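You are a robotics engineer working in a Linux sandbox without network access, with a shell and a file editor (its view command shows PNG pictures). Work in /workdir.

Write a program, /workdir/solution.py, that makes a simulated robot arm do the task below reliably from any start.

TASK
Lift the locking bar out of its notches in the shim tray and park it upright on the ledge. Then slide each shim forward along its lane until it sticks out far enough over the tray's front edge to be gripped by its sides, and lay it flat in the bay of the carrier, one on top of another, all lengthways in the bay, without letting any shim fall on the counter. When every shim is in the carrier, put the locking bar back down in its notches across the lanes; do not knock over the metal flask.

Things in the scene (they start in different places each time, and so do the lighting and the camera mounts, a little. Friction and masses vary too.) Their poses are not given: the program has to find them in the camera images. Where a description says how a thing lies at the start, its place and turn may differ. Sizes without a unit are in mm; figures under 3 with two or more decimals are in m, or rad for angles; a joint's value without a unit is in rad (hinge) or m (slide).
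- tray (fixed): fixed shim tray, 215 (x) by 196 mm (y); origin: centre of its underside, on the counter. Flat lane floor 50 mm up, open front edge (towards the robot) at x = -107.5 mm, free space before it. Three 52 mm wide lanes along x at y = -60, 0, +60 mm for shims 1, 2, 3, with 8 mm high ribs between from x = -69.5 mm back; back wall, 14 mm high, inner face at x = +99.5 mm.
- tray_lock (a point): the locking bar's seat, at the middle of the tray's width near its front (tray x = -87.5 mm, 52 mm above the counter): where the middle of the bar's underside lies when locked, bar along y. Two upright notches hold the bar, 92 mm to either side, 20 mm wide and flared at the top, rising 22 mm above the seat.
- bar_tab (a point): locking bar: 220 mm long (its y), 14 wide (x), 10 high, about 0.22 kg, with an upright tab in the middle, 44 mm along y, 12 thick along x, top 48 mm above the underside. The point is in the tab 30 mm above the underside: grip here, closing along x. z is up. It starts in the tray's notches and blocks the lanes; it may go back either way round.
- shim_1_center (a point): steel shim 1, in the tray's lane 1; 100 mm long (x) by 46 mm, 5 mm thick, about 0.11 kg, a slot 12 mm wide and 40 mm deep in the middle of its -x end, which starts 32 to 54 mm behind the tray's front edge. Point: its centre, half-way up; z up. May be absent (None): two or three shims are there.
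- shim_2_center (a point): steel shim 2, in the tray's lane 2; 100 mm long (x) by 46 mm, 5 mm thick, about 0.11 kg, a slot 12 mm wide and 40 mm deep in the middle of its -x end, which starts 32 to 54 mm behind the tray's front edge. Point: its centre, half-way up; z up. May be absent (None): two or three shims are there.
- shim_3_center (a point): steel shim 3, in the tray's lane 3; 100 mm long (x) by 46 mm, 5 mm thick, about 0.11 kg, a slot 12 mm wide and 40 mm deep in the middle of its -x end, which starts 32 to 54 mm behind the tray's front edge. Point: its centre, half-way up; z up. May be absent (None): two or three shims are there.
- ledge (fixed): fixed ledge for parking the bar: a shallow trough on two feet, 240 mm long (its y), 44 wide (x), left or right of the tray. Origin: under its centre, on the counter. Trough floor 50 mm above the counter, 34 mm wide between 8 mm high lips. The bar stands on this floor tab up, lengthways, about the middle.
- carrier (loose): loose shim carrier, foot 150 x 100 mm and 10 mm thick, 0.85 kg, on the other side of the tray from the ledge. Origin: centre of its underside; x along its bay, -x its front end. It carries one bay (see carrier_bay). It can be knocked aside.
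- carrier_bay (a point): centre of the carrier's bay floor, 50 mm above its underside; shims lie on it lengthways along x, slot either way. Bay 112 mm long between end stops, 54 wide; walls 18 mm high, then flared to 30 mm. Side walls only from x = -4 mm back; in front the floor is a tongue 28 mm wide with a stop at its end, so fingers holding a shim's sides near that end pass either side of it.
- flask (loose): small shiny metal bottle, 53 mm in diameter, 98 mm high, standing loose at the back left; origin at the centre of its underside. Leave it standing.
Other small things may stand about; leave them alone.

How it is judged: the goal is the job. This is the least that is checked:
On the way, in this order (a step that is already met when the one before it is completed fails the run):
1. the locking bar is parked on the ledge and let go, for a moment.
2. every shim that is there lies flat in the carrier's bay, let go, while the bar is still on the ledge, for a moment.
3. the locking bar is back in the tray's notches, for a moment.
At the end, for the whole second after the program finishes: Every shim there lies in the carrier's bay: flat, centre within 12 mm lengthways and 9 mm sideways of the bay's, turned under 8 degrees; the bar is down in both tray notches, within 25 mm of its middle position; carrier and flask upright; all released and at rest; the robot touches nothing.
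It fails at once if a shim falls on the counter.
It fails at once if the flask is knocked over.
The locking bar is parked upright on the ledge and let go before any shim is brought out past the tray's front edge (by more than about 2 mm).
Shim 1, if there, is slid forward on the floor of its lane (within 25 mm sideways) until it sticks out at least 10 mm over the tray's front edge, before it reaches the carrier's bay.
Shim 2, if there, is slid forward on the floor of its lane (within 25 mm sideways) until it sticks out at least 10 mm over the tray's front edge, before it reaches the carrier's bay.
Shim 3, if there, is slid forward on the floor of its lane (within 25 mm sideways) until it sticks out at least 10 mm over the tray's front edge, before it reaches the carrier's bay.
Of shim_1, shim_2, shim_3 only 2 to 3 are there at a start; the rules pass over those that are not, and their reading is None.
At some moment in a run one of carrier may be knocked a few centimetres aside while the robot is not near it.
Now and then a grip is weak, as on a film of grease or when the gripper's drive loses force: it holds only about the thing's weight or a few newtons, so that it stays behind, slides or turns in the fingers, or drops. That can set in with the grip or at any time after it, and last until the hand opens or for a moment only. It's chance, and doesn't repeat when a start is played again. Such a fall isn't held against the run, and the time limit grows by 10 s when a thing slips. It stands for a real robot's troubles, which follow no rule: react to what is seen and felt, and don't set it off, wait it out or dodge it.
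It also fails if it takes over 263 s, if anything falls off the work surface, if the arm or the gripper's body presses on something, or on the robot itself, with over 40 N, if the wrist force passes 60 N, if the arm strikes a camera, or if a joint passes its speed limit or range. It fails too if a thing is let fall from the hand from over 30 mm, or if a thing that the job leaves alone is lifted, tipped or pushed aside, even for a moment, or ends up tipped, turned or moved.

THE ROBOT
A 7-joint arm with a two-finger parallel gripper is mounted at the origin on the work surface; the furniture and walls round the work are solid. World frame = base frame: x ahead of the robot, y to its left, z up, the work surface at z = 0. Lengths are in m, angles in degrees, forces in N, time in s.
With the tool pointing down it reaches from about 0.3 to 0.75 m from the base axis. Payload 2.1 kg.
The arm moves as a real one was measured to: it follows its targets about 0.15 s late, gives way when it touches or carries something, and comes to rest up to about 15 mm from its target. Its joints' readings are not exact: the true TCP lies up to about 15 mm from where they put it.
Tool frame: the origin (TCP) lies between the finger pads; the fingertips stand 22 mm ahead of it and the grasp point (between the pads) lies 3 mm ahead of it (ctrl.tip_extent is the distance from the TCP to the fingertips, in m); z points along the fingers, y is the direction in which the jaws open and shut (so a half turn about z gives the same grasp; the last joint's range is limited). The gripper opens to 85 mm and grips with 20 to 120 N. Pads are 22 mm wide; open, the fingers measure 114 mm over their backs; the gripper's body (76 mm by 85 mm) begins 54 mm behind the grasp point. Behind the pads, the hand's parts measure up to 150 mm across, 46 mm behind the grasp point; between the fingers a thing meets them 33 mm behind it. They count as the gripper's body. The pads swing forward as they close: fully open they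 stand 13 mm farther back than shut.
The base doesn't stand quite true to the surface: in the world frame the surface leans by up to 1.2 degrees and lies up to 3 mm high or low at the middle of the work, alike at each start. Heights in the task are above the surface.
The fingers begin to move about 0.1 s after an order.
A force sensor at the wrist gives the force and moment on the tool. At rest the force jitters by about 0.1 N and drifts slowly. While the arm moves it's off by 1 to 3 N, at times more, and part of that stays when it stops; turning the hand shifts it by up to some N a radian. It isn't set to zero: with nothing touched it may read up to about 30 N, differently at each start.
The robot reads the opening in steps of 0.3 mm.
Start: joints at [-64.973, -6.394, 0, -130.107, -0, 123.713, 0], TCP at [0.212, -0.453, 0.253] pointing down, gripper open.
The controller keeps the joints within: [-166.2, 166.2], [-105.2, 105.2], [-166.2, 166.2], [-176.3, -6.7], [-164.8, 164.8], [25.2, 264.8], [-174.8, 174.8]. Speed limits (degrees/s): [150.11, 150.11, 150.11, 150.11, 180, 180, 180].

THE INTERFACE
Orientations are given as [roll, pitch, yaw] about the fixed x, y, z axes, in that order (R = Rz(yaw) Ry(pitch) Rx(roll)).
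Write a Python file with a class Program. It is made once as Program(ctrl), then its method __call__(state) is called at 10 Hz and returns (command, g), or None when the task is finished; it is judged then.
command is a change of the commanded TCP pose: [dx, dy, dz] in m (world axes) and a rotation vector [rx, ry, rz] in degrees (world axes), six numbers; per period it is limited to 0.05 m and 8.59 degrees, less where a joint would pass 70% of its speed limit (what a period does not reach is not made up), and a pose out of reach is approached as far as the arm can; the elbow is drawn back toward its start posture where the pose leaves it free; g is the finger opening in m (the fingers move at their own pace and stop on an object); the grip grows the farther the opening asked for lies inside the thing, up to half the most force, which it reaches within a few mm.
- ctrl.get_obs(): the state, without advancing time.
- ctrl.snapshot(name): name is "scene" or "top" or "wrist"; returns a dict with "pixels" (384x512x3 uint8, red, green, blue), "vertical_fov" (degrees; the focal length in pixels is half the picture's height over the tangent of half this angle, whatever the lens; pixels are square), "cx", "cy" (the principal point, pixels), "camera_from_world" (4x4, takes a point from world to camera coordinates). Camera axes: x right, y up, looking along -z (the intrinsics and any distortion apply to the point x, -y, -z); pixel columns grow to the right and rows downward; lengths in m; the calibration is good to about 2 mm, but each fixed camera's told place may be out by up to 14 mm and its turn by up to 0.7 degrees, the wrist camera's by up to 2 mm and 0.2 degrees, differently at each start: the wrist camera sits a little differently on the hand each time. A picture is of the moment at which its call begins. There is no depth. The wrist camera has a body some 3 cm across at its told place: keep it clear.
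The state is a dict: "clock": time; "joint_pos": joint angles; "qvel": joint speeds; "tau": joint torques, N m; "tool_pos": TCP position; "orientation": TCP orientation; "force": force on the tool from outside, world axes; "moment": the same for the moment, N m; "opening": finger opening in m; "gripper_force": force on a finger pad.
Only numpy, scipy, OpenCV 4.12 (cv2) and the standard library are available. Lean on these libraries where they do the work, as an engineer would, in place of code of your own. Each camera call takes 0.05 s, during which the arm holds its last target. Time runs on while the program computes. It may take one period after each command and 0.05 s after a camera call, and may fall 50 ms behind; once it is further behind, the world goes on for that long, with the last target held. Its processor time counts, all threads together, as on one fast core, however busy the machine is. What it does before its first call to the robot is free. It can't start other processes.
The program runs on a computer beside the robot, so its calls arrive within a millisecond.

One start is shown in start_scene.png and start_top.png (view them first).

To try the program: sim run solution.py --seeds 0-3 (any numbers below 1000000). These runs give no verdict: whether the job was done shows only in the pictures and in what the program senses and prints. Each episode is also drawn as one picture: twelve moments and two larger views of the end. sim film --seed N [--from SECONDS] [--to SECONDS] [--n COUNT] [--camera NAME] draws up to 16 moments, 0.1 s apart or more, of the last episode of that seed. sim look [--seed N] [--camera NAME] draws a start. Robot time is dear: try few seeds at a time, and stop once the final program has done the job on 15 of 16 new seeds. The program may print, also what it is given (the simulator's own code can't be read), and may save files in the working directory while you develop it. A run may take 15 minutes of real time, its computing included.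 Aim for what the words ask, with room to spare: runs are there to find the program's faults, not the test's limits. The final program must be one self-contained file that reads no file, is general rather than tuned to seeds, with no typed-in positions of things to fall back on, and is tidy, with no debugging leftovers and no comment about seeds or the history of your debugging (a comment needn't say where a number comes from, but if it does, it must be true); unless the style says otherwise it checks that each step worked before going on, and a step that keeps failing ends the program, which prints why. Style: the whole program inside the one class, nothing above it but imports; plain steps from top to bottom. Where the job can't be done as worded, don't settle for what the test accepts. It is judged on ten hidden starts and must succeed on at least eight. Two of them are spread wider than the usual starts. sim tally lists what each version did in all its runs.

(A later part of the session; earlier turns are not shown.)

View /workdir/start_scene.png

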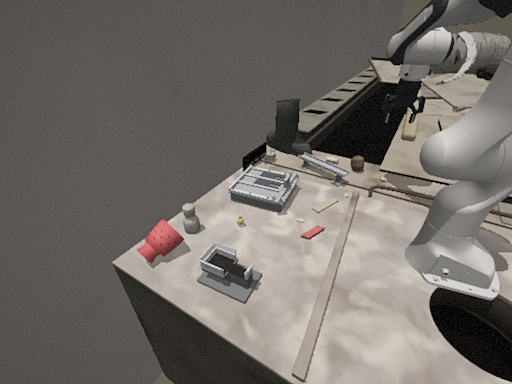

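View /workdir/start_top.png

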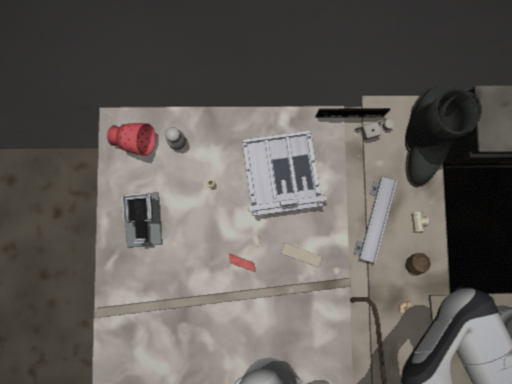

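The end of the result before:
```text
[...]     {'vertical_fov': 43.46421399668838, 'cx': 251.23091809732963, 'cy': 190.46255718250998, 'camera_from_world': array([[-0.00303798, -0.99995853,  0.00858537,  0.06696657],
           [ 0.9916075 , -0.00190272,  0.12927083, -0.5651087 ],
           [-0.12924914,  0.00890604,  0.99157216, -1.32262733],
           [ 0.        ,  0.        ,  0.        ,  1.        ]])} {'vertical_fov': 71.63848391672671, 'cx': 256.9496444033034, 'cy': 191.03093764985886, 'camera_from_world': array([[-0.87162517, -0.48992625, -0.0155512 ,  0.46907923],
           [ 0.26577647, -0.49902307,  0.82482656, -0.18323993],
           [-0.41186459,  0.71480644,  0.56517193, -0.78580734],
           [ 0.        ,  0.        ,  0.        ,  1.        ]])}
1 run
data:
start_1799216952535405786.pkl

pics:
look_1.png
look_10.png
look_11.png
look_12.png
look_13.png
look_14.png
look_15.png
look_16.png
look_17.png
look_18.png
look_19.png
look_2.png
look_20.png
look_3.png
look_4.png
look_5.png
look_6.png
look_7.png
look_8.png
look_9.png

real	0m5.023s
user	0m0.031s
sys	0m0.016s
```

```bash
cd /workdir; cat > dev/u.py <<'E'
import numpy as np,cv2,pickle,glob
from scipy.spatial.transform import Rotation as Rot
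np.set_printoptions(precision=4,suppress=True,linewidth=150)
def foc(s): return 192/np.tan(np.radians(s['vertical_fov']/2))
def proj(s,P):
    P=np.atleast_2d(P);T=s['camera_from_world'];c=P@T[:3,:3].T+T[:3,3];f=foc(s)
    return np.c_[s['cx']+f*c[:,0]/-c[:,2],s['cy']-f*c[:,1]/-c[:,2]]
def unproj(s,uv,z):
    uv=np.atleast_2d(uv).astype(float);T=np.linalg.inv(s['camera_from_world']);f=foc(s)
    d=np.c_[(uv[:,0]-s['cx'])/f,-(uv[:,1]-s['cy'])/f,-np.ones(len(uv))]@T[:3,:3].T
    return T[:3,3]+d*((z-T[2,3])/d[:,2])[:,None]
def Ttool(st):
    T=np.eye(4);T[:3,:3]=Rot.from_euler('xyz',st['orientation'],degrees=True).as_matrix();T[:3,3]=st['tool_pos'];return T
E
cd dev; python3 -c "
from u import *
d=pickle.load(open(glob.glob('../data/start*')[0],'rb'))
print(np.linalg.inv(Ttool(d['st']))@np.linalg.inv(d['wrist']['camera_from_world']))
for n in 'top','scene': print(np.linalg.inv(d[n]['camera_from_world']))
print(unproj(d['top'],[[282,172],[251,214],[325,205],[142,220],[378,220],[370,262],[388,178],[175,135]],.05))
cv2.imwrite('../m.png',np.hstack([cv2.resize(d['top']['pixels'][110:290,100:420,::-1],None,fx=5,fy=5,interpolation=cv2.INTER_CUBIC)]))
"
```

View /workdir/m.png

```text
[[ 0.0008 -0.9579 -0.287  -0.0731]
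 [-1.     -0.0008  0.     -0.0149]
 [-0.0002  0.287  -0.9579 -0.12  ]
 [ 0.      0.      0.      1.    ]]
[[-0.003   0.9916 -0.1292  0.3896]
 [-1.     -0.0019  0.0089  0.0777]
 [ 0.0086  0.1293  0.9916  1.384 ]
 [ 0.      0.      0.      1.    ]]
[[-0.8716  0.2658 -0.4119  0.1339]
 [-0.4899 -0.499   0.7148  0.7001]
 [-0.0156  0.8248  0.5652  0.6026]
 [ 0.      0.      0.      1.    ]]
[[ 0.6156 -0.0209  0.05  ]
 [ 0.4976  0.0665  0.05  ]
 [ 0.5223 -0.1397  0.05  ]
 [ 0.4817  0.368   0.05  ]
 [ 0.4801 -0.2861  0.05  ]
 [ 0.3648 -0.2598  0.05  ]
 [ 0.5981 -0.3187  0.05  ]
 [ 0.7223  0.2811  0.05  ]]
```

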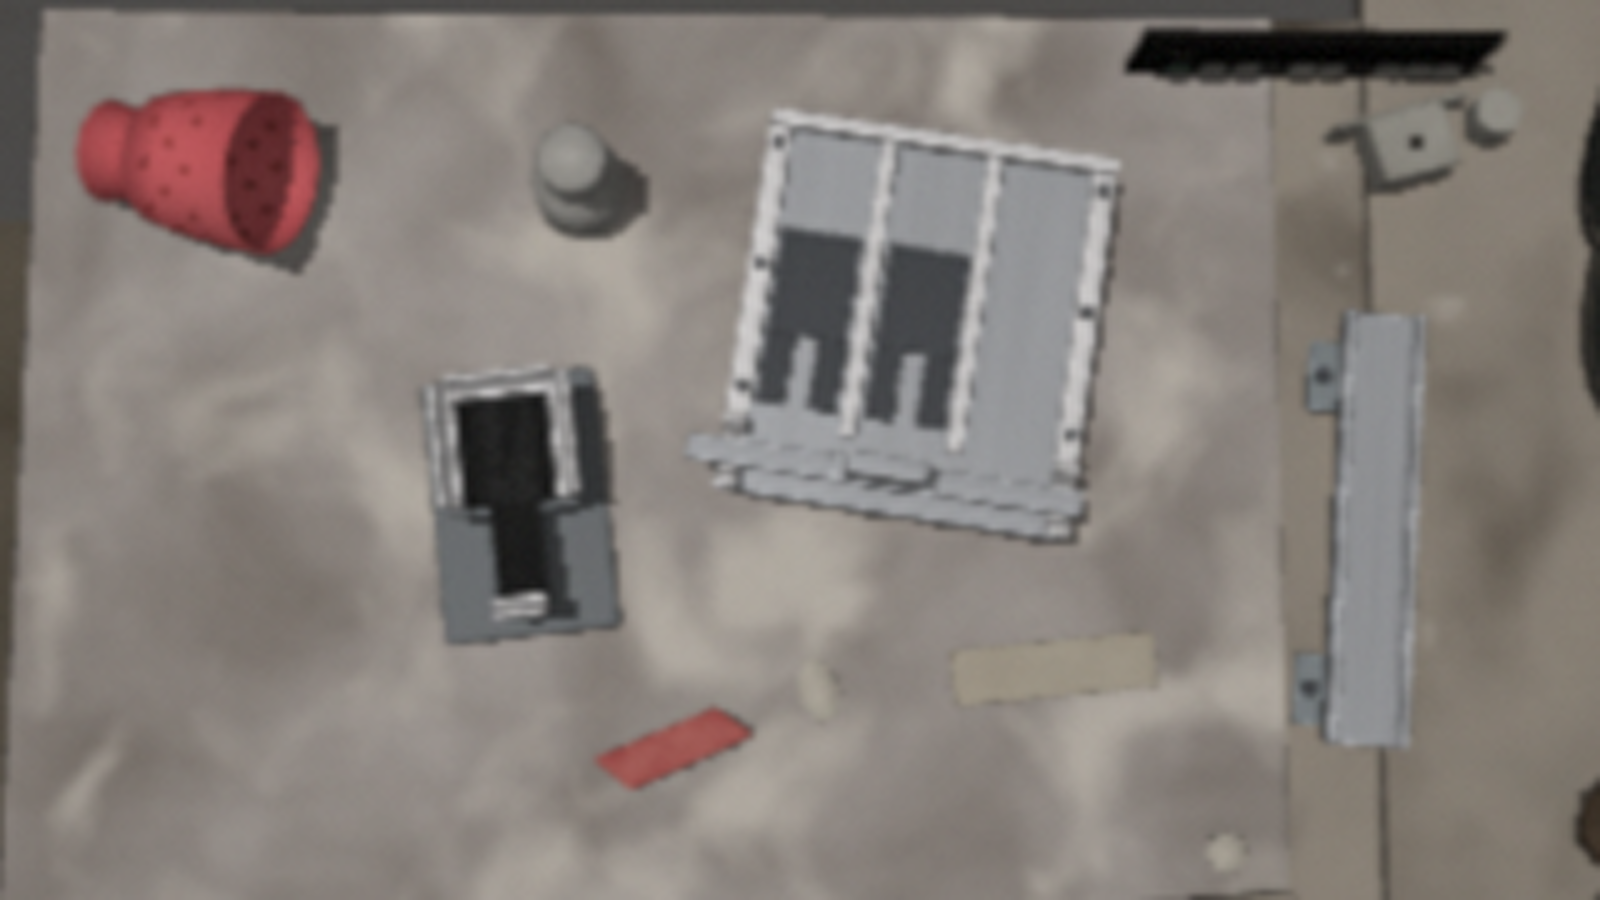

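```bash
cd /workdir; cat > dev/ex1.py <<'E'
import pickle,numpy as np
from scipy.spatial.transform import Rotation as Rot
class Program:
    def __init__(s,ctrl):
        s.c=ctrl; s.gen=s.run(); s.log=[]; s.snaps=[]; s.g=0.085
    def __call__(s,st):
        s.st=st
        if not s.log: s.p=st['tool_pos'].copy(); s.R=Rot.from_euler('xyz',st['orientation'],degrees=True)
        s.log.append(dict(st,cmd=s.p.copy(),cmdR=s.R.as_euler('xyz',degrees=True),g=s.g))
        r=next(s.gen,None)
        if r is None: pickle.dump((s.log,s.snaps),open('/workdir/data/ex1.pkl','wb'))
        return r
    def to(s,p,R):
        d=np.r_[p-s.p,(R*s.R.inv()).as_rotvec(degrees=True)]; s.p=np.array(p); s.R=R
        return d,s.g
    def move(s,p,yaw,v=0.2,wait=8):
        p=np.array(p,float);R=Rot.from_euler('xyz',[180,0,yaw],degrees=True);p0,R0=s.p,s.R
        rv=(R*R0.inv()).as_rotvec()
        n=int(max(np.linalg.norm(p-p0)/v,np.linalg.norm(rv)/0.8)*15)+2
        for i in range(1,n+1):
            u=i/n;u=u*u*(3-2*u)
            yield s.to(p0+(p-p0)*u,Rot.from_rotvec(rv*u)*R0)
        for i in range(wait): yield s.to(s.p,s.R)
    def snap(s,n):
        s.snaps.append((n,s.c.get_obs(),s.c.snapshot('wrist')))
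    def run(s):
        yield from s.move([.47,-.28,.28],-3); s.snap('ledge')
        yield from s.move([.49,-.28,.16],-3); s.snap('ledge')
        yield from s.move([.60,-.03,.28],-8.5); s.snap('tray')
        yield from s.move([.60,-.03,.18],-8.5); s.snap('tray')
        yield from s.move([.52,-.015,.20],-98.5); s.snap('bar')
        yield from s.move([.52,-.015,.14],-98.5); s.snap('bar')
        yield from s.move([.52,.19,.25],6); s.snap('car')
        yield from s.move([.51,.195,.14],6); s.snap('car')
        yield from s.move([.51,.195,.14],-80); s.snap('car')
        s.g=0
        yield from s.move([.655,-.097,.14],-8.5); s.snap('tray')
        yield from s.move([.655,-.097,.10],-8.5); s.snap('tray')
        f0=s.st['force'][2]
        for i in range(60):
            yield s.to(s.p-[0,0,.001],s.R)
            if s.st['force'][2]-f0>12:break
        yield from s.move(s.p,-8.5); s.snap('tray')
        for i in range(14): yield s.to(s.p+[0,0,.001],s.R)
        for i in range(20): yield s.to(s.p+[0,0,.002],s.R)
        for a in range(2):
          for sg in(-1,1):
            for i in range(15): yield s.to(s.p+sg*.001*np.eye(3)[a],s.R)
E
sim run dev/ex1.py --seeds 0; cd dev; python3 -c "
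from u import *
log,sn=pickle.load(open('../data/ex1.pkl','rb'))
for i,l in enumerate(log):
  if i%3==0 or l['clock']>log[-150]['clock']: print('%.1f'%l['clock'],(l['cmd']*1e3).round(1),((l['tool_pos']-l['cmd'])*1e3).round(1),((l['orientation']-l['cmdR']+180)%360-180).round(2),l['force'].round(1),round(l['opening']*1e3,1))
ims=[s[2]['pixels'][...,::-1] for s in sn]
cv2.imwrite('../m.png',np.vstack([np.hstack(ims[i*3:i*3+3]) for i in range(4)]))
"
```

View /workdir/m.png

```text
seed 0: ran (46.2 s)
  peaks (forces smoothed over 0.04 s; joint_speed as a share of its limit): {'wrist_N': 13.84, 'joint_speed': 0.33}
seed 0 drawn, picture: /workdir/pics/film_2_0.png
1 run
0.0 [ 211.5 -453.   250.9] [0. 0. 0.] [0. 0. 0.] [ 2.6  4.8 -8.1] 85.4
0.3 [ 221.7 -446.1  252.1] [-9.1 -6.3 -1.2] [-0.02  0.01 -2.31] [ 1.6  4.4 -7.9] 85.1
0.6 [ 249.  -427.8  255.1] [-14.1 -13.4  -4.2] [-0.18  0.04 -5.02] [ 1.4  4.5 -8.2] 85.1
0.9 [ 287.9 -401.8  259.5] [-17.2 -19.   -5.5] [-0.43 -0.25 -6.55] [ 1.2  4.  -8.5] 85.1
1.2 [ 333.  -371.7  264.6] [-19.8 -19.4  -6.4] [-0.79 -0.61 -7.28] [ 2.4  5.6 -8.7] 85.1
1.5 [ 379.  -340.9  269.8] [-20.6 -17.5  -4.6] [-1.09 -1.28 -7.33] [ 1.6  5.6 -8.4] 85.1
1.8 [ 420.5 -313.1  274.4] [-19.6 -13.8  -2. ] [-1.35 -1.59 -6.65] [ 0.2  5.1 -8.5] 85.1
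2.1 [ 452.3 -291.9  278. ] [-13.6 -10.1  -2.4] [-1.13 -1.58 -5.24] [ 0.6  4.5 -7.6] 85.1
2.4 [ 468.8 -280.8  279.9] [-5.1 -4.6 -1.7] [-0.83 -1.57 -3.06] [ 0.7  4.3 -8.7] 85.1
2.7 [ 470. -280.  280.] [ 1.9 -0.4 -1.5] [-0.64 -1.46 -1.1 ] [ 0.6  4.4 -8.5] 85.1
3.0 [ 470. -280.  280.] [ 1.4 -1.2 -1.5] [-0.61 -1.42 -0.95] [ 0.4  3.8 -8.3] 85.1
3.3 [ 470. -280.  280.] [ 1.5 -0.9 -1.5] [-0.6  -1.43 -0.93] [ 0.6  4.1 -8.4] 85.1
3.6 [ 473.7 -280.   258.1] [-2.1 -0.2 16.4] [-0.34 -1.09 -0.87] [ 0.   4.2 -7.7] 85.1
4.0 [ 481.4 -280.   211.8] [-6.7  2.8 26. ] [ 1.    0.44 -0.53] [ 0.5  4.6 -8.1] 85.1
4.2 [ 488.3 -280.   170.5] [-5.3  3.3 17.3] [ 1.45  0.46 -0.03] [ 0.7  3.5 -7.8] 85.1
4.5 [ 490. -280.  160.] [-1.5  2.7 -0.4] [1.49 0.37 0.31] [ 0.9  4.7 -9.1] 85.1
4.8 [ 490. -280.  160.] [-0.8  2.1 -1.7] [1.33 0.28 0.31] [ 0.4  4.  -8.3] 85.1
5.2 [ 490. -280.  160.] [-0.9  1.9 -1.8] [1.24 0.33 0.32] [ 0.1  4.1 -8.3] 85.1
5.5 [ 492.2 -275.1  162.4] [-2.9 -2.8 -4.3] [1.15 0.37 0.49] [-0.   3.7 -8.2] 85.1
5.8 [ 502.3 -252.   173.5] [ -4.7 -13.3 -11.3] [0.93 0.04 1.46] [ 0.6  3.6 -8.3] 85.1
6.1 [ 518.5 -215.2  191.1] [ -1.7 -20.7 -13.6] [ 0.28 -1.25  1.79] [ 0.8  4.2 -7.8] 85.1
6.4 [ 538.1 -170.6  212.5] [ -3.4 -21.8 -15. ] [ 0.29 -1.61  1.96] [ 0.  4. -9.] 85.1
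6.7 [ 558.6 -124.   234.9] [ -4.  -20.7 -14.2] [ 0.48 -1.72  2.  ] [ 2.   3.8 -7.5] 85.1
7.0 [577.4 -81.4 255.3] [ -3.8 -17.  -12.3] [ 0.76 -1.77  1.9 ] [ 0.6  4.2 -7.9] 85.1
7.3 [591.9 -48.5 271.1] [ -4.8 -11.1  -6.8] [ 0.97 -1.87  1.68] [ 0.5  4.2 -8.4] 85.1
7.6 [599.4 -31.3 279.4] [-2.3 -3.4 -2.7] [ 1.03 -1.82  1.4 ] [ 0.7  4.6 -8.5] 85.1
7.9 [600. -30. 280.] [ 1.5  2.6 -0.8] [ 1.08 -1.58  1.18] [ 0.7  4.6 -8. ] 85.1
8.2 [600. -30. 280.] [ 1.5  1.1 -1.2] [ 0.95 -1.53  1.05] [ 0.6  4.3 -8.1] 85.1
8.5 [600. -30. 280.] [ 1.5  1.  -1.2] [ 0.83 -1.53  1.06] [ 0.7  4.4 -8.1] 85.1
8.8 [600.  -30.  254.1] [ 1.1  0.8 19.8] [ 0.74 -1.07  1.04] [ 0.1  4.6 -7.6] 85.1
9.2 [600.  -30.  205.9] [-2.8  1.2 24.2] [0.81 1.06 1.  ] [ 1.2  4.3 -7.6] 85.1
9.4 [600. -30. 180.] [-2.3  1.8  5.6] [0.99 1.17 0.95] [ 0.7  4.3 -8.2] 85.1
9.8 [600. -30. 180.] [-0.8  1.6 -1.5] [0.94 0.91 0.95] [ 0.5  3.9 -7.9] 85.1
10.1 [600. -30. 180.] [-0.7  1.3 -1.6] [0.81 0.88 0.95] [ 0.4  4.2 -8. ] 85.1
10.4 [599.8 -30.  180.1] [-0.5  1.  -1.8] [0.68 0.87 1.23] [ 0.5  4.3 -7.8] 85.1
10.7 [596.3 -29.3 180.9] [ 2.9  0.  -2.7] [0.54 0.88 3.81] [ 1.1  4.2 -7.6] 85.1
11.0 [589.6 -28.1 182.6] [ 7.8 -0.7 -4.3] [0.2  0.96 6.18] [ 1.2  4.3 -8.5] 85.1
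11.3 [580.4 -26.3 184.9] [ 8.6 -1.5 -4.1] [-0.31  1.05  7.94] [ 0.7  4.1 -7.8] 85.1
11.6 [569.6 -24.3 187.6] [ 8.9 -2.2 -4.1] [-0.83  0.97  9.07] [ 1.1  4.7 -8. ] 85.1
11.9 [558.1 -22.1 190.5] [ 9.  -2.6 -4.2] [-1.23  0.7   9.56] [ 2.5  4.4 -8.3] 85.1
12.2 [546.7 -20.  193.3] [ 8.6 -2.7 -4. ] [-1.49  0.38  9.41] [ 2.5  4.4 -7.4] 85.1
12.5 [536.3 -18.1 195.9] [ 7.6 -2.6 -3.8] [-1.64  0.05  8.62] [ 2.7  5.7 -8.4] 85.1
12.8 [527.8 -16.5 198. ] [ 6.1 -2.3 -3.4] [-1.69 -0.23  7.22] [ 2.8  5.  -8.2] 85.1
13.1 [522.1 -15.4 199.5] [ 4.1 -2.2 -2.9] [-1.69 -0.46  5.2 ] [ 3.6  5.1 -8.6] 85.1
13.4 [520. -15. 200.] [ 1.8 -2.2 -2.3] [-1.64 -0.59  2.57] [ 3.5  4.5 -8.3] 85.1
13.7 [520. -15. 200.] [ 0.9 -2.2 -2.1] [-1.59 -0.62  1.4 ] [ 3.7  4.3 -8.3] 85.1
14.0 [520. -15. 200.] [ 0.9 -2.2 -2.1] [-1.59 -0.62  1.33] [ 3.7  4.4 -8.3] 85.1
14.3 [520.  -15.  195.6] [ 0.9 -2.2  2.3] [-1.59 -0.62  1.33] [ 3.8  4.3 -8. ] 85.1
14.7 [520.  -15.  155.6] [-4.1 -1.9 25.4] [-1.36 -0.59  1.34] [ 3.1  4.1 -7.1] 85.1
14.9 [520. -15. 140.] [-4.3 -1.9 -0.1] [-1.43 -0.62  1.38] [ 3.2  4.1 -9.3] 85.1
15.2 [520. -15. 140.] [-2.7 -1.9 -3.5] [-1.2  -0.61  1.37] [ 3.3  4.4 -7.9] 85.1
15.6 [520. -15. 140.] [-2.7 -1.9 -3.5] [-1.2  -0.61  1.37] [ 3.3  4.1 -8.1] 85.1
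15.9 [520.  -13.2 141. ] [-2.7 -3.8 -4.4] [-1.2  -0.61  0.43] [ 3.4  4.2 -8.1] 85.1
16.2 [520.   -4.2 145.8] [-1.7 -6.6 -7.1] [-0.97 -0.5  -3.37] [ 3.4  3.8 -8.7] 85.1
16.5 [520.   10.9 153.9] [ 0.8 -8.8 -8.8] [-0.29 -0.28 -5.82] [ 3.5  4.3 -8.1] 85.1
16.8 [520.   30.7 164.5] [  3.7 -10.  -10.4] [ 0.67 -0.23 -7.31] [ 3.4  4.8 -8.1] 85.1
17.1 [520.   53.9 177. ] [  4.7 -10.8 -11.2] [ 1.06 -0.37 -8.32] [ 3.4  4.7 -7.6] 85.1
17.4 [520.   79.  190.4] [  4.7 -11.2 -11.1] [ 1.09 -0.57 -8.87] [ 1.7  4.8 -8.5] 85.1
17.7 [520.  104.5 204.1] [  4.7 -11.  -10.9] [ 1.04 -0.82 -8.97] [ 0.7  4.7 -8.3] 85.1
18.0 [520.  129.1 217.3] [  4.7 -10.3 -10.4] [ 0.92 -1.06 -8.62] [ 0.5  5.4 -8.7] 85.1
18.3 [520.  151.3 229.3] [ 4.7 -8.9 -9.6] [ 0.76 -1.25 -7.82] [ 1.7  4.3 -7.8] 85.1
18.6 [520.  169.8 239.1] [ 4.4 -7.  -8.1] [ 0.59 -1.39 -6.59] [-0.3  5.  -8.4] 85.1
18.9 [520.  183.  246.2] [ 3.7 -4.7 -5.9] [ 0.43 -1.49 -4.91] [ 0.7  4.3 -8.3] 85.1
19.2 [520.  189.5 249.8] [ 2.9 -1.4 -3.4] [ 0.32 -1.55 -2.76] [-0.   3.9 -7.7] 85.1
19.5 [520. 190. 250.] [ 2.4  1.3 -2. ] [ 0.27 -1.54 -1.02] [ 0.4  4.  -8.2] 85.1
19.8 [520. 190. 250.] [ 2.4  0.9 -2. ] [ 0.23 -1.53 -0.87] [ 0.4  4.1 -8.1] 85.1
20.1 [520. 190. 250.] [ 2.4  1.  -2.1] [ 0.21 -1.53 -0.85] [ 0.4  3.9 -8. ] 85.1
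20.4 [517.8 191.1 226.2] [ 3.8  0.1 18.5] [ 0.13 -1.2  -0.79] [ 0.3  4.3 -7.1] 85.1
20.8 [513.5 193.2 178.7] [-1.1 -1.8 25.5] [-0.17  0.97 -0.49] [-0.7  3.8 -8.9] 85.1
21.1 [510.3 194.9 143.1] [-2.2 -0.6 12.9] [ 0.13  1.19 -0.17] [-0.3  3.9 -8.4] 85.1
21.4 [510. 195. 140.] [-2.   0.6 -1.4] [ 0.26  1.03 -0.07] [ 0.   3.9 -8. ] 85.1
21.6 [510. 195. 140.] [-1.5  0.6 -1.3] [ 0.22  0.9  -0.07] [ 0.3  4.3 -8.1] 85.1
21.9 [510. 195. 140.] [-1.4  0.4 -1.3] [ 0.16  0.89 -0.07] [ 0.3  4.1 -8.1] 85.1
22.3 [510. 195. 140.] [-1.2 -0.1 -1.4] [0.08 0.87 2.31] [ 0.3  4.4 -8.1] 85.1
22.6 [510. 195. 140.] [-1.  -0.8 -1.4] [-0.09  0.84  5.49] [-0.3  4.2 -7.7] 85.1
22.9 [510. 195. 140.] [-1.  -0.9 -1.5] [-0.35  0.76  7.47] [ 0.4  4.7 -7.9] 85.1
23.2 [510. 195. 140.] [-0.9 -1.3 -1.5] [-0.65  0.57  8.78] [-0.1  4.9 -7.9] 85.1
23.5 [510. 195. 140.] [-0.7 -1.7 -1.6] [-0.89  0.27  9.44] [ 0.9  5.6 -8.5] 85.1
23.8 [510. 195. 140.] [-0.6 -2.  -1.5] [-1.01 -0.1   9.45] [ 2.1  5.4 -8.3] 85.1
24.1 [510. 195. 140.] [-0.4 -2.4 -1.5] [-1.01 -0.47  8.82] [ 2.   5.6 -8.1] 85.1
24.4 [510. 195. 140.] [-0.3 -2.7 -1.4] [-0.91 -0.78  7.52] [ 2.2  5.1 -8.2] 85.1
24.7 [510. 195. 140.] [-0.2 -2.8 -1.4] [-0.78 -0.92  5.54] [ 2.3  5.  -8.3] 85.1
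25.0 [510. 195. 140.] [-0.2 -2.8 -1.4] [-0.7  -0.97  2.89] [ 2.7  4.6 -8.3] 85.1
25.3 [510. 195. 140.] [-0.2 -2.8 -1.4] [-0.68 -0.98  1.68] [ 2.9  4.8 -8.3] 85.1
25.6 [510. 195. 140.] [-0.2 -2.8 -1.4] [-0.68 -0.99  1.58] [ 2.9  4.8 -8.2] 85.1
25.9 [510.6 193.7 140. ] [-0.8 -1.5 -1.4] [-0.68 -0.99  1.24] [ 2.9  5.  -8.1] 85.1
26.2 [519.2 176.4 140. ] [-7.6 10.7 -1.4] [-0.69 -0.98 -2.99] [ 2.5  5.1 -7.9] 43.4
26.6 [535.9 142.9 140. ] [-13.1  14.9  -0.3] [-0.67 -0.9  -6.  ] [ 2.9  5.5 -8.7] 0.0
26.9 [557.8  98.6 140. ] [-16.   18.5   1.9] [-0.35 -0.97 -7.63] [ 0.4  5.4 -8.5] 0.0
27.1 [582.5  49.  140. ] [-15.7  19.7   1.5] [-0.09 -1.34 -8.36] [ 2.3  4.3 -8.1] 0.0
27.4 [607.2  -0.6 140. ] [-13.2  18.4   1.4] [ 0.18 -2.09 -8.31] [ 1.8  5.1 -7.3] 0.0
27.8 [629.1 -44.9 140. ] [-11.9  14.2   1.3] [-0.4  -2.34 -7.44] [ 0.9  4.7 -7.3] 0.0
28.1 [645.8 -78.4 140. ] [-9.1  9.4  1. ] [-0.79 -2.13 -5.73] [ 1.   4.6 -7.4] 0.0
28.4 [654.4 -95.7 140. ] [-4.1  2.2  0.2] [-0.87 -1.86 -3.2 ] [ 0.6  4.6 -8.5] 0.0
28.6 [655. -97. 140.] [ 0.6 -2.6 -0.6] [-0.79 -1.64 -0.98] [ 1.1  4.3 -8.1] 0.0
28.9 [655. -97. 140.] [ 0.8 -1.3 -0.6] [-0.74 -1.59 -0.75] [ 0.6  4.6 -8.2] 0.0
29.2 [655. -97. 140.] [ 0.8 -1.4 -0.6] [-0.72 -1.59 -0.75] [ 0.4  4.5 -8.2] 0.0
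29.6 [655.  -97.  114.1] [-1.1 -1.1 19. ] [-0.7  -1.04 -0.75] [ 0.1  4.8 -7.9] 0.0
29.9 [655. -97. 100.] [-6.5 -0.5 -0. ] [-0.75  0.66 -0.74] [ 1.1  4.6 -9.9] 0.0
30.0 [655. -97. 100.] [-5.9 -0.6 -3.6] [-0.75  0.62 -0.74] [ 0.6  4.4 -9.2] 0.0
30.1 [655. -97. 100.] [-4.4 -0.7 -2.3] [-0.74  0.43 -0.74] [ 0.2  4.1 -7.5] 0.0
30.2 [655. -97. 100.] [-3.  -0.9 -1. ] [-0.73  0.25 -0.74] [ 0.7  4.3 -7.9] 0.0
30.3 [655. -97. 100.] [-2.8 -0.9 -0.9] [-0.72  0.23 -0.74] [ 0.6  4.5 -8.3] 0.0
30.4 [655. -97. 100.] [-2.8 -0.9 -0.8] [-0.71  0.23 -0.74] [ 0.7  4.5 -8.2] 0.0
30.5 [655. -97. 100.] [-2.8 -0.9 -0.9] [-0.7   0.23 -0.74] [ 0.8  4.5 -8.2] 0.0
30.6 [655. -97. 100.] [-2.8 -0.9 -0.9] [-0.7   0.23 -0.74] [ 0.8  4.3 -7.9] 0.0
30.8 [655. -97.  99.] [-2.8 -0.9  0.1] [-0.69  0.23 -0.74] [ 0.5  4.5 -8.1] 0.0
30.9 [655. -97.  98.] [-2.8 -0.9  1.1] [-0.68  0.23 -0.74] [ 0.8  4.5 -8. ] 0.0
30.9 [655. -97.  97.] [-2.8 -0.8  2.1] [-0.68  0.23 -0.75] [ 0.5  4.4 -7.9] 0.0
31.1 [655. -97.  96.] [-2.9 -0.8  2.8] [-0.67  0.26 -0.75] [ 0.6  4.5 -8.1] 0.0
31.1 [655. -97.  95.] [-3.2 -0.8  2.9] [-0.67  0.34 -0.75] [ 0.7  4.4 -7.9] 0.0
31.2 [655. -97.  94.] [-3.7 -0.7  2.7] [-0.67  0.44 -0.75] [ 1.   4.5 -8.5] 0.0
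31.4 [655. -97.  93.] [-4.1 -0.6  2.6] [-0.67  0.54 -0.75] [ 0.7  4.3 -8. ] 0.0
31.4 [655. -97.  92.] [-4.3 -0.6  2.6] [-0.66  0.6  -0.75] [ 0.6  4.3 -7.8] 0.0
31.6 [655. -97.  91.] [-4.3 -0.6  2.7] [-0.66  0.61 -0.75] [ 0.7  4.4 -7.8] 0.0
31.6 [655. -97.  90.] [-4.3 -0.6  2.8] [-0.66  0.62 -0.75] [ 0.6  4.4 -7.8] 0.0
31.8 [655. -97.  89.] [-4.3 -0.6  2.8] [-0.65  0.62 -0.75] [ 0.6  4.7 -7.8] 0.0
31.9 [655. -97.  88.] [-4.3 -0.6  2.7] [-0.65  0.62 -0.75] [ 0.7  4.8 -7.9] 0.0
31.9 [655. -97.  87.] [-4.2 -0.6  2.7] [-0.65  0.62 -0.75] [ 0.4  4.4 -8.1] 0.0
32.0 [655. -97.  86.] [-4.2 -0.6  2.7] [-0.65  0.62 -0.75] [ 0.7  4.6 -7.8] 0.0
32.1 [655. -97.  85.] [-4.2 -0.6  2.7] [-0.64  0.63 -0.75] [ 0.6  4.4 -7.7] 0.0
32.2 [655. -97.  84.] [-4.2 -0.6  2.7] [-0.64  0.63 -0.75] [ 0.8  4.4 -8.2] 0.0
32.4 [655. -97.  83.] [-4.2 -0.6  2.7] [-0.64  0.63 -0.75] [ 0.4  4.4 -8.1] 0.0
32.5 [655. -97.  82.] [-4.1 -0.6  2.7] [-0.64  0.63 -0.75] [ 0.6  4.4 -8.1] 0.0
32.5 [655. -97.  81.] [-4.1 -0.6  2.7] [-0.64  0.63 -0.74] [ 0.6  4.3 -8. ] 0.0
32.6 [655. -97.  80.] [-4.1 -0.6  2.7] [-0.63  0.63 -0.74] [ 0.7  3.9 -7.8] 0.0
32.8 [655. -97.  79.] [-4.1 -0.6  2.7] [-0.63  0.63 -0.74] [ 0.8  4.4 -7.5] 0.0
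32.9 [655. -97.  78.] [-4.1 -0.6  2.7] [-0.63  0.63 -0.74] [ 0.3  4.2 -7.9] 0.0
33.0 [655. -97.  77.] [-4.1 -0.6  2.7] [-0.63  0.63 -0.74] [ 0.6  4.3 -8. ] 0.0
33.0 [655. -97.  76.] [-4.1 -0.6  2.7] [-0.63  0.63 -0.74] [ 0.7  4.5 -7.7] 0.0
33.1 [655. -97.  75.] [-4.1 -0.6  2.7] [-0.63  0.63 -0.74] [ 0.7  4.6 -6.6] 0.0
33.2 [655. -97.  74.] [-4.  -0.6  3.7] [-0.62  0.63 -0.74] [-0.3  4.7 -5.1] -0.0
33.4 [655. -97.  73.] [-4.  -0.6  4.6] [-0.62  0.63 -0.74] [-0.3  4.6 -5. ] -0.0
33.5 [655. -97.  72.] [-4.1 -0.6  5.6] [-0.62  0.63 -0.74] [-0.7  4.8 -4.3] -0.0
33.5 [655. -97.  71.] [-4.1 -0.6  6.6] [-0.62  0.63 -0.74] [-0.7  4.7 -3.6] -0.0
33.6 [655. -97.  70.] [-4.1 -0.6  7.6] [-0.62  0.64 -0.74] [-0.9  4.7 -2.5] -0.0
33.8 [655. -97.  69.] [-4.1 -0.6  8.5] [-0.62  0.64 -0.75] [-1.1  4.6 -1.8] -0.0
33.9 [655. -97.  68.] [-4.1 -0.6  9.5] [-0.62  0.64 -0.75] [-1.4  4.7 -0.9] -0.0
34.0 [655. -97.  67.] [-4.1 -0.6 10.5] [-0.62  0.64 -0.75] [-1.6  4.7  0.1] -0.0
34.0 [655. -97.  66.] [-4.1 -0.6 11.4] [-0.62  0.65 -0.75] [-1.9  4.8  1. ] -0.0
34.1 [655. -97.  65.] [-4.1 -0.6 12.4] [-0.62  0.65 -0.75] [-1.9  4.8  1.9] -0.0
34.2 [655. -97.  64.] [-4.2 -0.6 13.4] [-0.62  0.65 -0.75] [-2.4  4.7  2.9] -0.0
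34.4 [655. -97.  63.] [-4.2 -0.6 14.3] [-0.61  0.66 -0.75] [-2.4  4.8  3.7] -0.0
34.5 [655. -97.  62.] [-4.2 -0.6 15.3] [-0.61  0.66 -0.75] [-2.9  4.8  4.6] -0.0
34.5 [655. -97.  62.] [-4.2 -0.6 15.3] [-0.61  0.66 -0.75] [-3.   4.9  5.4] -0.0
34.6 [655. -97.  62.] [-4.2 -0.6 15.3] [-0.61  0.66 -0.75] [-3.   4.8  5.5] -0.0
34.8 [655. -97.  62.] [-4.2 -0.6 15.3] [-0.61  0.66 -0.75] [-2.9  4.9  5.4] -0.0
34.9 [655. -97.  62.] [-4.2 -0.6 15.3] [-0.61  0.66 -0.75] [-2.9  4.9  5.3] -0.0
35.0 [655. -97.  62.] [-4.2 -0.6 15.3] [-0.61  0.66 -0.75] [-2.9  4.9  5.4] -0.0
35.0 [655. -97.  62.] [-4.2 -0.6 15.3] [-0.61  0.66 -0.75] [-3.   4.9  5.4] -0.0
35.1 [655. -97.  62.] [-4.2 -0.6 15.3] [-0.61  0.66 -0.75] [-3.   4.9  5.4] -0.0
35.2 [655. -97.  62.] [-4.2 -0.6 15.3] [-0.61  0.66 -0.75] [-3.1  4.9  5.6] -0.0
35.4 [655. -97.  62.] [-4.2 -0.6 15.3] [-0.61  0.66 -0.75] [-3.   4.9  5.6] -0.0
35.5 [655. -97.  62.] [-4.2 -0.6 15.3] [-0.61  0.66 -0.75] [-3.   5.   5.5] -0.0
35.6 [655. -97.  63.] [-4.2 -0.6 14.3] [-0.6   0.66 -0.75] [-3.   4.9  5.5] -0.0
35.7 [655. -97.  64.] [-4.2 -0.6 13.3] [-0.6   0.66 -0.75] [-3.1  4.8  5.4] -0.0
35.8 [655. -97.  65.] [-4.2 -0.6 12.3] [-0.6   0.66 -0.75] [-3.   4.8  5.4] -0.0
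35.9 [655. -97.  66.] [-4.2 -0.6 11.3] [-0.6   0.66 -0.75] [-3.1  4.8  5.5] -0.0
36.0 [655. -97.  67.] [-4.2 -0.6 10.3] [-0.6   0.66 -0.75] [-3.1  4.8  5.5] -0.0
36.1 [655. -97.  68.] [-4.2 -0.6  9.3] [-0.6   0.66 -0.75] [-3.2  4.8  5.2] -0.0
36.2 [655. -97.  69.] [-4.2 -0.6  8.3] [-0.6   0.66 -0.75] [-3.   4.7  4.4] -0.0
36.3 [655. -97.  70.] [-4.1 -0.6  7.4] [-0.6   0.65 -0.75] [-2.9  4.9  3.4] -0.0
36.4 [655. -97.  71.] [-4.1 -0.6  6.4] [-0.6   0.65 -0.75] [-2.7  4.8  2.6] -0.0
36.5 [655. -97.  72.] [-4.1 -0.6  5.4] [-0.6   0.65 -0.75] [-2.6  4.9  1.8] -0.0
36.6 [655. -97.  73.] [-4.1 -0.6  4.5] [-0.6   0.64 -0.75] [-2.5  4.9  0.9] -0.0
36.7 [655. -97.  74.] [-4.1 -0.6  3.5] [-0.6   0.64 -0.75] [-2.5  4.8  0.2] -0.0
36.8 [655. -97.  75.] [-4.  -0.6  2.5] [-0.6   0.64 -0.75] [-2.4  4.8 -0.7] -0.0
36.9 [655. -97.  76.] [-4.  -0.6  1.6] [-0.6   0.63 -0.75] [-2.3  4.7 -1.5] -0.0
37.0 [655. -97.  78.] [-4.  -0.6 -0.4] [-0.6   0.63 -0.75] [-2.1  4.8 -2.4] -0.0
37.1 [655. -97.  80.] [-4.  -0.6 -2.3] [-0.6   0.62 -0.75] [-1.8  4.6 -4.1] -0.0
37.2 [655. -97.  82.] [-3.9 -0.6 -4.2] [-0.6   0.61 -0.75] [-0.7  4.2 -6.6] -0.0
37.3 [655. -97.  84.] [-3.1 -0.6 -5.5] [-0.59  0.51 -0.75] [ 0.6  4.1 -8.3] 0.0
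37.4 [655. -97.  86.] [-1.6 -0.7 -6.3] [-0.58  0.34 -0.74] [ 0.8  4.3 -8. ] 0.0
37.5 [655. -97.  88.] [-0.4 -0.9 -6.9] [-0.58  0.17 -0.74] [ 0.8  3.9 -8.3] 0.0
37.6 [655. -97.  90.] [ 0.5 -1.1 -7.3] [-0.58  0.01 -0.74] [ 0.5  4.3 -8.7] 0.0
37.7 [655. -97.  92.] [ 1.2 -1.2 -7.3] [-0.57 -0.16 -0.74] [ 0.7  4.1 -8.2] 0.0
37.8 [655. -97.  94.] [ 2.  -1.3 -7.2] [-0.57 -0.34 -0.74] [ 0.4  4.5 -8.2] 0.0
37.9 [655. -97.  96.] [ 2.8 -1.3 -7.1] [-0.56 -0.52 -0.74] [ 0.2  4.  -7.6] 0.0
38.0 [655. -97.  98.] [ 3.5 -1.4 -7.2] [-0.56 -0.68 -0.74] [ 0.7  4.7 -8.3] 0.0
38.1 [655. -97. 100.] [ 4.1 -1.5 -7.4] [-0.55 -0.84 -0.74] [ 0.8  4.2 -7.7] 0.0
38.2 [655. -97. 102.] [ 4.8 -1.6 -7.5] [-0.55 -1.   -0.74] [ 0.7  4.1 -7.6] 0.0
38.3 [655. -97. 104.] [ 5.5 -1.7 -7.6] [-0.54 -1.17 -0.74] [ 0.8  4.6 -8.4] 0.0
38.4 [655. -97. 106.] [ 6.1 -1.7 -7.6] [-0.54 -1.33 -0.74] [ 0.5  4.  -8. ] 0.0
38.5 [655. -97. 108.] [ 6.7 -1.8 -7.7] [-0.53 -1.47 -0.74] [ 0.6  4.3 -8.2] 0.0
38.6 [655. -97. 110.] [ 6.8 -1.8 -7.8] [-0.53 -1.51 -0.74] [ 0.3  4.4 -8.7] 0.0
38.7 [655. -97. 112.] [ 6.7 -1.8 -7.8] [-0.53 -1.52 -0.74] [ 1.1  4.3 -8.5] 0.0
38.8 [655. -97. 114.] [ 6.6 -1.8 -7.7] [-0.52 -1.52 -0.74] [ 1.   4.4 -8.3] 0.0
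38.9 [655. -97. 116.] [ 6.5 -1.8 -7.7] [-0.52 -1.52 -0.74] [ 0.7  4.2 -8.1] 0.0
39.0 [654. -97. 116.] [ 7.4 -1.7 -5.7] [-0.52 -1.52 -0.74] [ 0.6  4.5 -8. ] 0.0
39.1 [653. -97. 116.] [ 8.2 -1.8 -4.3] [-0.52 -1.49 -0.75] [ 0.5  4.9 -7.9] 0.0
39.2 [652. -97. 116.] [ 8.9 -1.9 -4. ] [-0.52 -1.44 -0.76] [ 0.4  4.7 -8.4] 0.0
39.3 [651. -97. 116.] [ 9.7 -2.  -4.1] [-0.52 -1.39 -0.78] [ 0.6  4.5 -8.3] 0.0
39.4 [650. -97. 116.] [10.5 -2.2 -4.2] [-0.52 -1.35 -0.8 ] [ 0.6  4.4 -8.1] 0.0
39.5 [649. -97. 116.] [11.1 -2.3 -4.5] [-0.52 -1.31 -0.81] [ 0.5  4.5 -8.2] 0.0
39.6 [648. -97. 116.] [11.2 -2.3 -4.8] [-0.52 -1.23 -0.82] [ 0.8  4.7 -8.1] 0.0
39.7 [647. -97. 116.] [11.2 -2.3 -5. ] [-0.52 -1.15 -0.83] [ 1.1  4.4 -8.1] 0.0
39.8 [646. -97. 116.] [11.  -2.2 -4.8] [-0.52 -1.08 -0.84] [ 0.4  4.3 -8.4] 0.0
39.9 [645. -97. 116.] [10.7 -2.2 -4.6] [-0.52 -1.02 -0.84] [ 1.1  4.5 -8.1] 0.0
40.0 [644. -97. 116.] [10.4 -2.2 -4.5] [-0.52 -0.94 -0.84] [ 0.9  4.7 -8.3] 0.0
40.1 [643. -97. 116.] [10.1 -2.1 -4.5] [-0.52 -0.86 -0.84] [ 0.4  4.2 -8.3] 0.0
40.2 [642. -97. 116.] [ 9.9 -2.1 -4.5] [-0.52 -0.78 -0.84] [ 0.9  4.4 -8. ] 0.0
40.3 [641. -97. 116.] [ 9.6 -2.  -4.4] [-0.52 -0.7  -0.84] [ 0.5  4.7 -8.2] 0.0
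40.4 [640. -97. 116.] [ 9.4 -2.  -4.4] [-0.52 -0.63 -0.84] [ 0.7  4.5 -8. ] 0.0
40.5 [641. -97. 116.] [ 7.2 -2.  -4.3] [-0.52 -0.55 -0.84] [ 0.9  4.3 -8.1] 0.0
40.6 [642. -97. 116.] [ 5.7 -1.9 -4.1] [-0.51 -0.54 -0.84] [ 0.7  4.7 -8.2] 0.0
40.7 [643. -97. 116.] [ 4.8 -1.8 -4. ] [-0.51 -0.55 -0.83] [ 0.9  4.4 -8. ] 0.0
40.8 [644. -97. 116.] [ 3.8 -1.7 -4. ] [-0.5  -0.55 -0.82] [ 0.7  4.5 -8.1] 0.0
40.9 [645. -97. 116.] [ 2.8 -1.5 -4. ] [-0.5  -0.55 -0.81] [ 0.8  4.5 -8. ] 0.0
41.0 [646. -97. 116.] [ 1.9 -1.3 -4. ] [-0.49 -0.55 -0.8 ] [ 0.5  4.5 -8.2] 0.0
41.1 [647. -97. 116.] [ 0.9 -1.2 -4. ] [-0.48 -0.55 -0.79] [ 0.5  4.5 -7.9] 0.0
41.2 [648. -97. 116.] [-0.  -1.1 -3.9] [-0.48 -0.56 -0.77] [ 0.6  4.6 -8.2] 0.0
41.3 [649. -97. 116.] [-0.5 -1.  -3.4] [-0.47 -0.62 -0.76] [ 0.9  4.4 -8.3] 0.0
41.4 [650. -97. 116.] [-0.8 -0.9 -2.8] [-0.46 -0.71 -0.75] [ 0.7  4.2 -8.3] 0.0
41.5 [651. -97. 116.] [-1.1 -0.9 -2.1] [-0.46 -0.8  -0.74] [ 0.5  4.6 -8.5] 0.0
41.6 [652. -97. 116.] [-1.4 -0.8 -1.5] [-0.45 -0.88 -0.73] [ 0.7  4.4 -8.3] 0.0
41.7 [653. -97. 116.] [-1.8 -0.8 -0.9] [-0.44 -0.95 -0.72] [ 0.7  4.4 -8.3] 0.0
41.8 [654. -97. 116.] [-2.2 -0.7 -0.3] [-0.43 -1.03 -0.71] [ 0.5  4.2 -8.1] 0.0
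41.9 [655. -97. 116.] [-2.5 -0.7  0.2] [-0.43 -1.11 -0.7 ] [ 0.6  4.1 -8.1] 0.0
42.0 [655. -98. 116.] [-1.6  0.3  0.5] [-0.42 -1.19 -0.69] [ 0.8  4.3 -8.2] 0.0
42.1 [655. -99. 116.] [-0.9  1.1  0.4] [-0.42 -1.22 -0.7 ] [ 0.6  4.4 -8.3] 0.0
42.2 [ 655. -100.  116.] [-0.7  1.5  0.1] [-0.42 -1.23 -0.75] [ 0.8  4.8 -8.4] 0.0
42.3 [ 655. -101.  116.] [-0.6  1.3 -0.1] [-0.42 -1.23 -0.8 ] [ 0.8  4.1 -8.2] 0.0
42.4 [ 655. -102.  116.] [-0.6  1.1 -0.1] [-0.43 -1.25 -0.82] [ 0.5  4.5 -8.2] 0.0
42.5 [ 655. -103.  116.] [-0.5  1.   0. ] [-0.43 -1.27 -0.83] [ 0.5  4.1 -8.1] 0.0
42.6 [ 655. -104.  116.] [-0.5  1.1  0.1] [-0.43 -1.28 -0.83] [ 0.6  4.2 -8.1] 0.0
42.7 [ 655. -105.  116.] [-0.5  1.2  0.1] [-0.43 -1.29 -0.82] [ 1.   4.5 -8.1] 0.0
42.8 [ 655. -106.  116.] [-0.4  1.2  0. ] [-0.43 -1.3  -0.82] [ 0.9  4.7 -8.1] 0.0
42.9 [ 655. -107.  116.] [-0.4  1.2  0. ] [-0.44 -1.31 -0.82] [ 0.7  4.8 -8.3] 0.0
43.0 [ 655. -108.  116.] [-0.4  1.2  0. ] [-0.44 -1.32 -0.82] [ 0.7  4.5 -8. ] 0.0
43.1 [ 655. -109.  116.] [-0.3  1.2  0. ] [-0.44 -1.33 -0.81] [ 0.7  4.3 -8.1] 0.0
43.2 [ 655. -110.  116.] [-0.3  1.2  0. ] [-0.44 -1.34 -0.81] [ 0.7  4.8 -8.2] 0.0
43.3 [ 655. -111.  116.] [-0.2  1.2  0. ] [-0.45 -1.36 -0.81] [ 0.8  4.3 -7.8] 0.0
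43.4 [ 655. -112.  116.] [-0.2  1.2 -0. ] [-0.45 -1.37 -0.81] [ 0.8  4.5 -8.3] 0.0
43.5 [ 655. -111.  116.] [-0.2 -0.8 -0. ] [-0.45 -1.38 -0.81] [ 0.8  4.6 -8.1] 0.0
43.6 [ 655. -110.  116.] [-0.1 -2.2 -0.1] [-0.45 -1.38 -0.81] [ 0.5  4.5 -8.2] 0.0
43.7 [ 655. -109.  116.] [-0.1 -2.7 -0.1] [-0.43 -1.38 -0.77] [ 0.6  4.4 -8.1] 0.0
43.8 [ 655. -108.  116.] [ 0.1 -2.7 -0.1] [-0.39 -1.38 -0.7 ] [ 0.6  4.4 -7.9] 0.0
43.9 [ 655. -107.  116.] [ 0.3 -2.7 -0.1] [-0.34 -1.38 -0.63] [ 0.6  4.4 -8.1] 0.0
44.0 [ 655. -106.  116.] [ 0.4 -2.7 -0.1] [-0.3  -1.38 -0.56] [ 0.6  4.  -8.1] 0.0
44.1 [ 655. -105.  116.] [ 0.6 -2.8 -0.1] [-0.27 -1.38 -0.49] [ 0.7  4.1 -8.1] 0.0
44.2 [ 655. -104.  116.] [ 0.7 -2.9 -0.1] [-0.23 -1.38 -0.43] [ 0.8  4.4 -8. ] 0.0
44.3 [ 655. -103.  116.] [ 0.9 -3.  -0.1] [-0.19 -1.38 -0.36] [ 0.5  4.3 -8.4] 0.0
44.4 [ 655. -102.  116.] [ 1.  -3.1 -0.1] [-0.15 -1.38 -0.29] [ 0.4  4.3 -8.3] 0.0
44.5 [ 655. -101.  116.] [ 1.2 -3.2 -0.1] [-0.11 -1.38 -0.23] [ 0.8  4.3 -8.3] 0.0
44.6 [ 655. -100.  116.] [ 1.3 -3.2 -0.1] [-0.07 -1.38 -0.16] [ 0.7  4.  -7.9] 0.0
44.7 [655. -99. 116.] [ 1.5 -3.3 -0.1] [-0.05 -1.38 -0.09] [ 0.5  4.3 -8.3] 0.0
44.8 [655. -98. 116.] [ 1.6 -3.4 -0.1] [-0.03 -1.38 -0.01] [ 0.5  4.2 -8.2] 0.0
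44.9 [655. -97. 116.] [ 1.8 -3.4 -0.1] [-0.03 -1.38  0.07] [ 0.7  4.4 -7.9] 0.0
```

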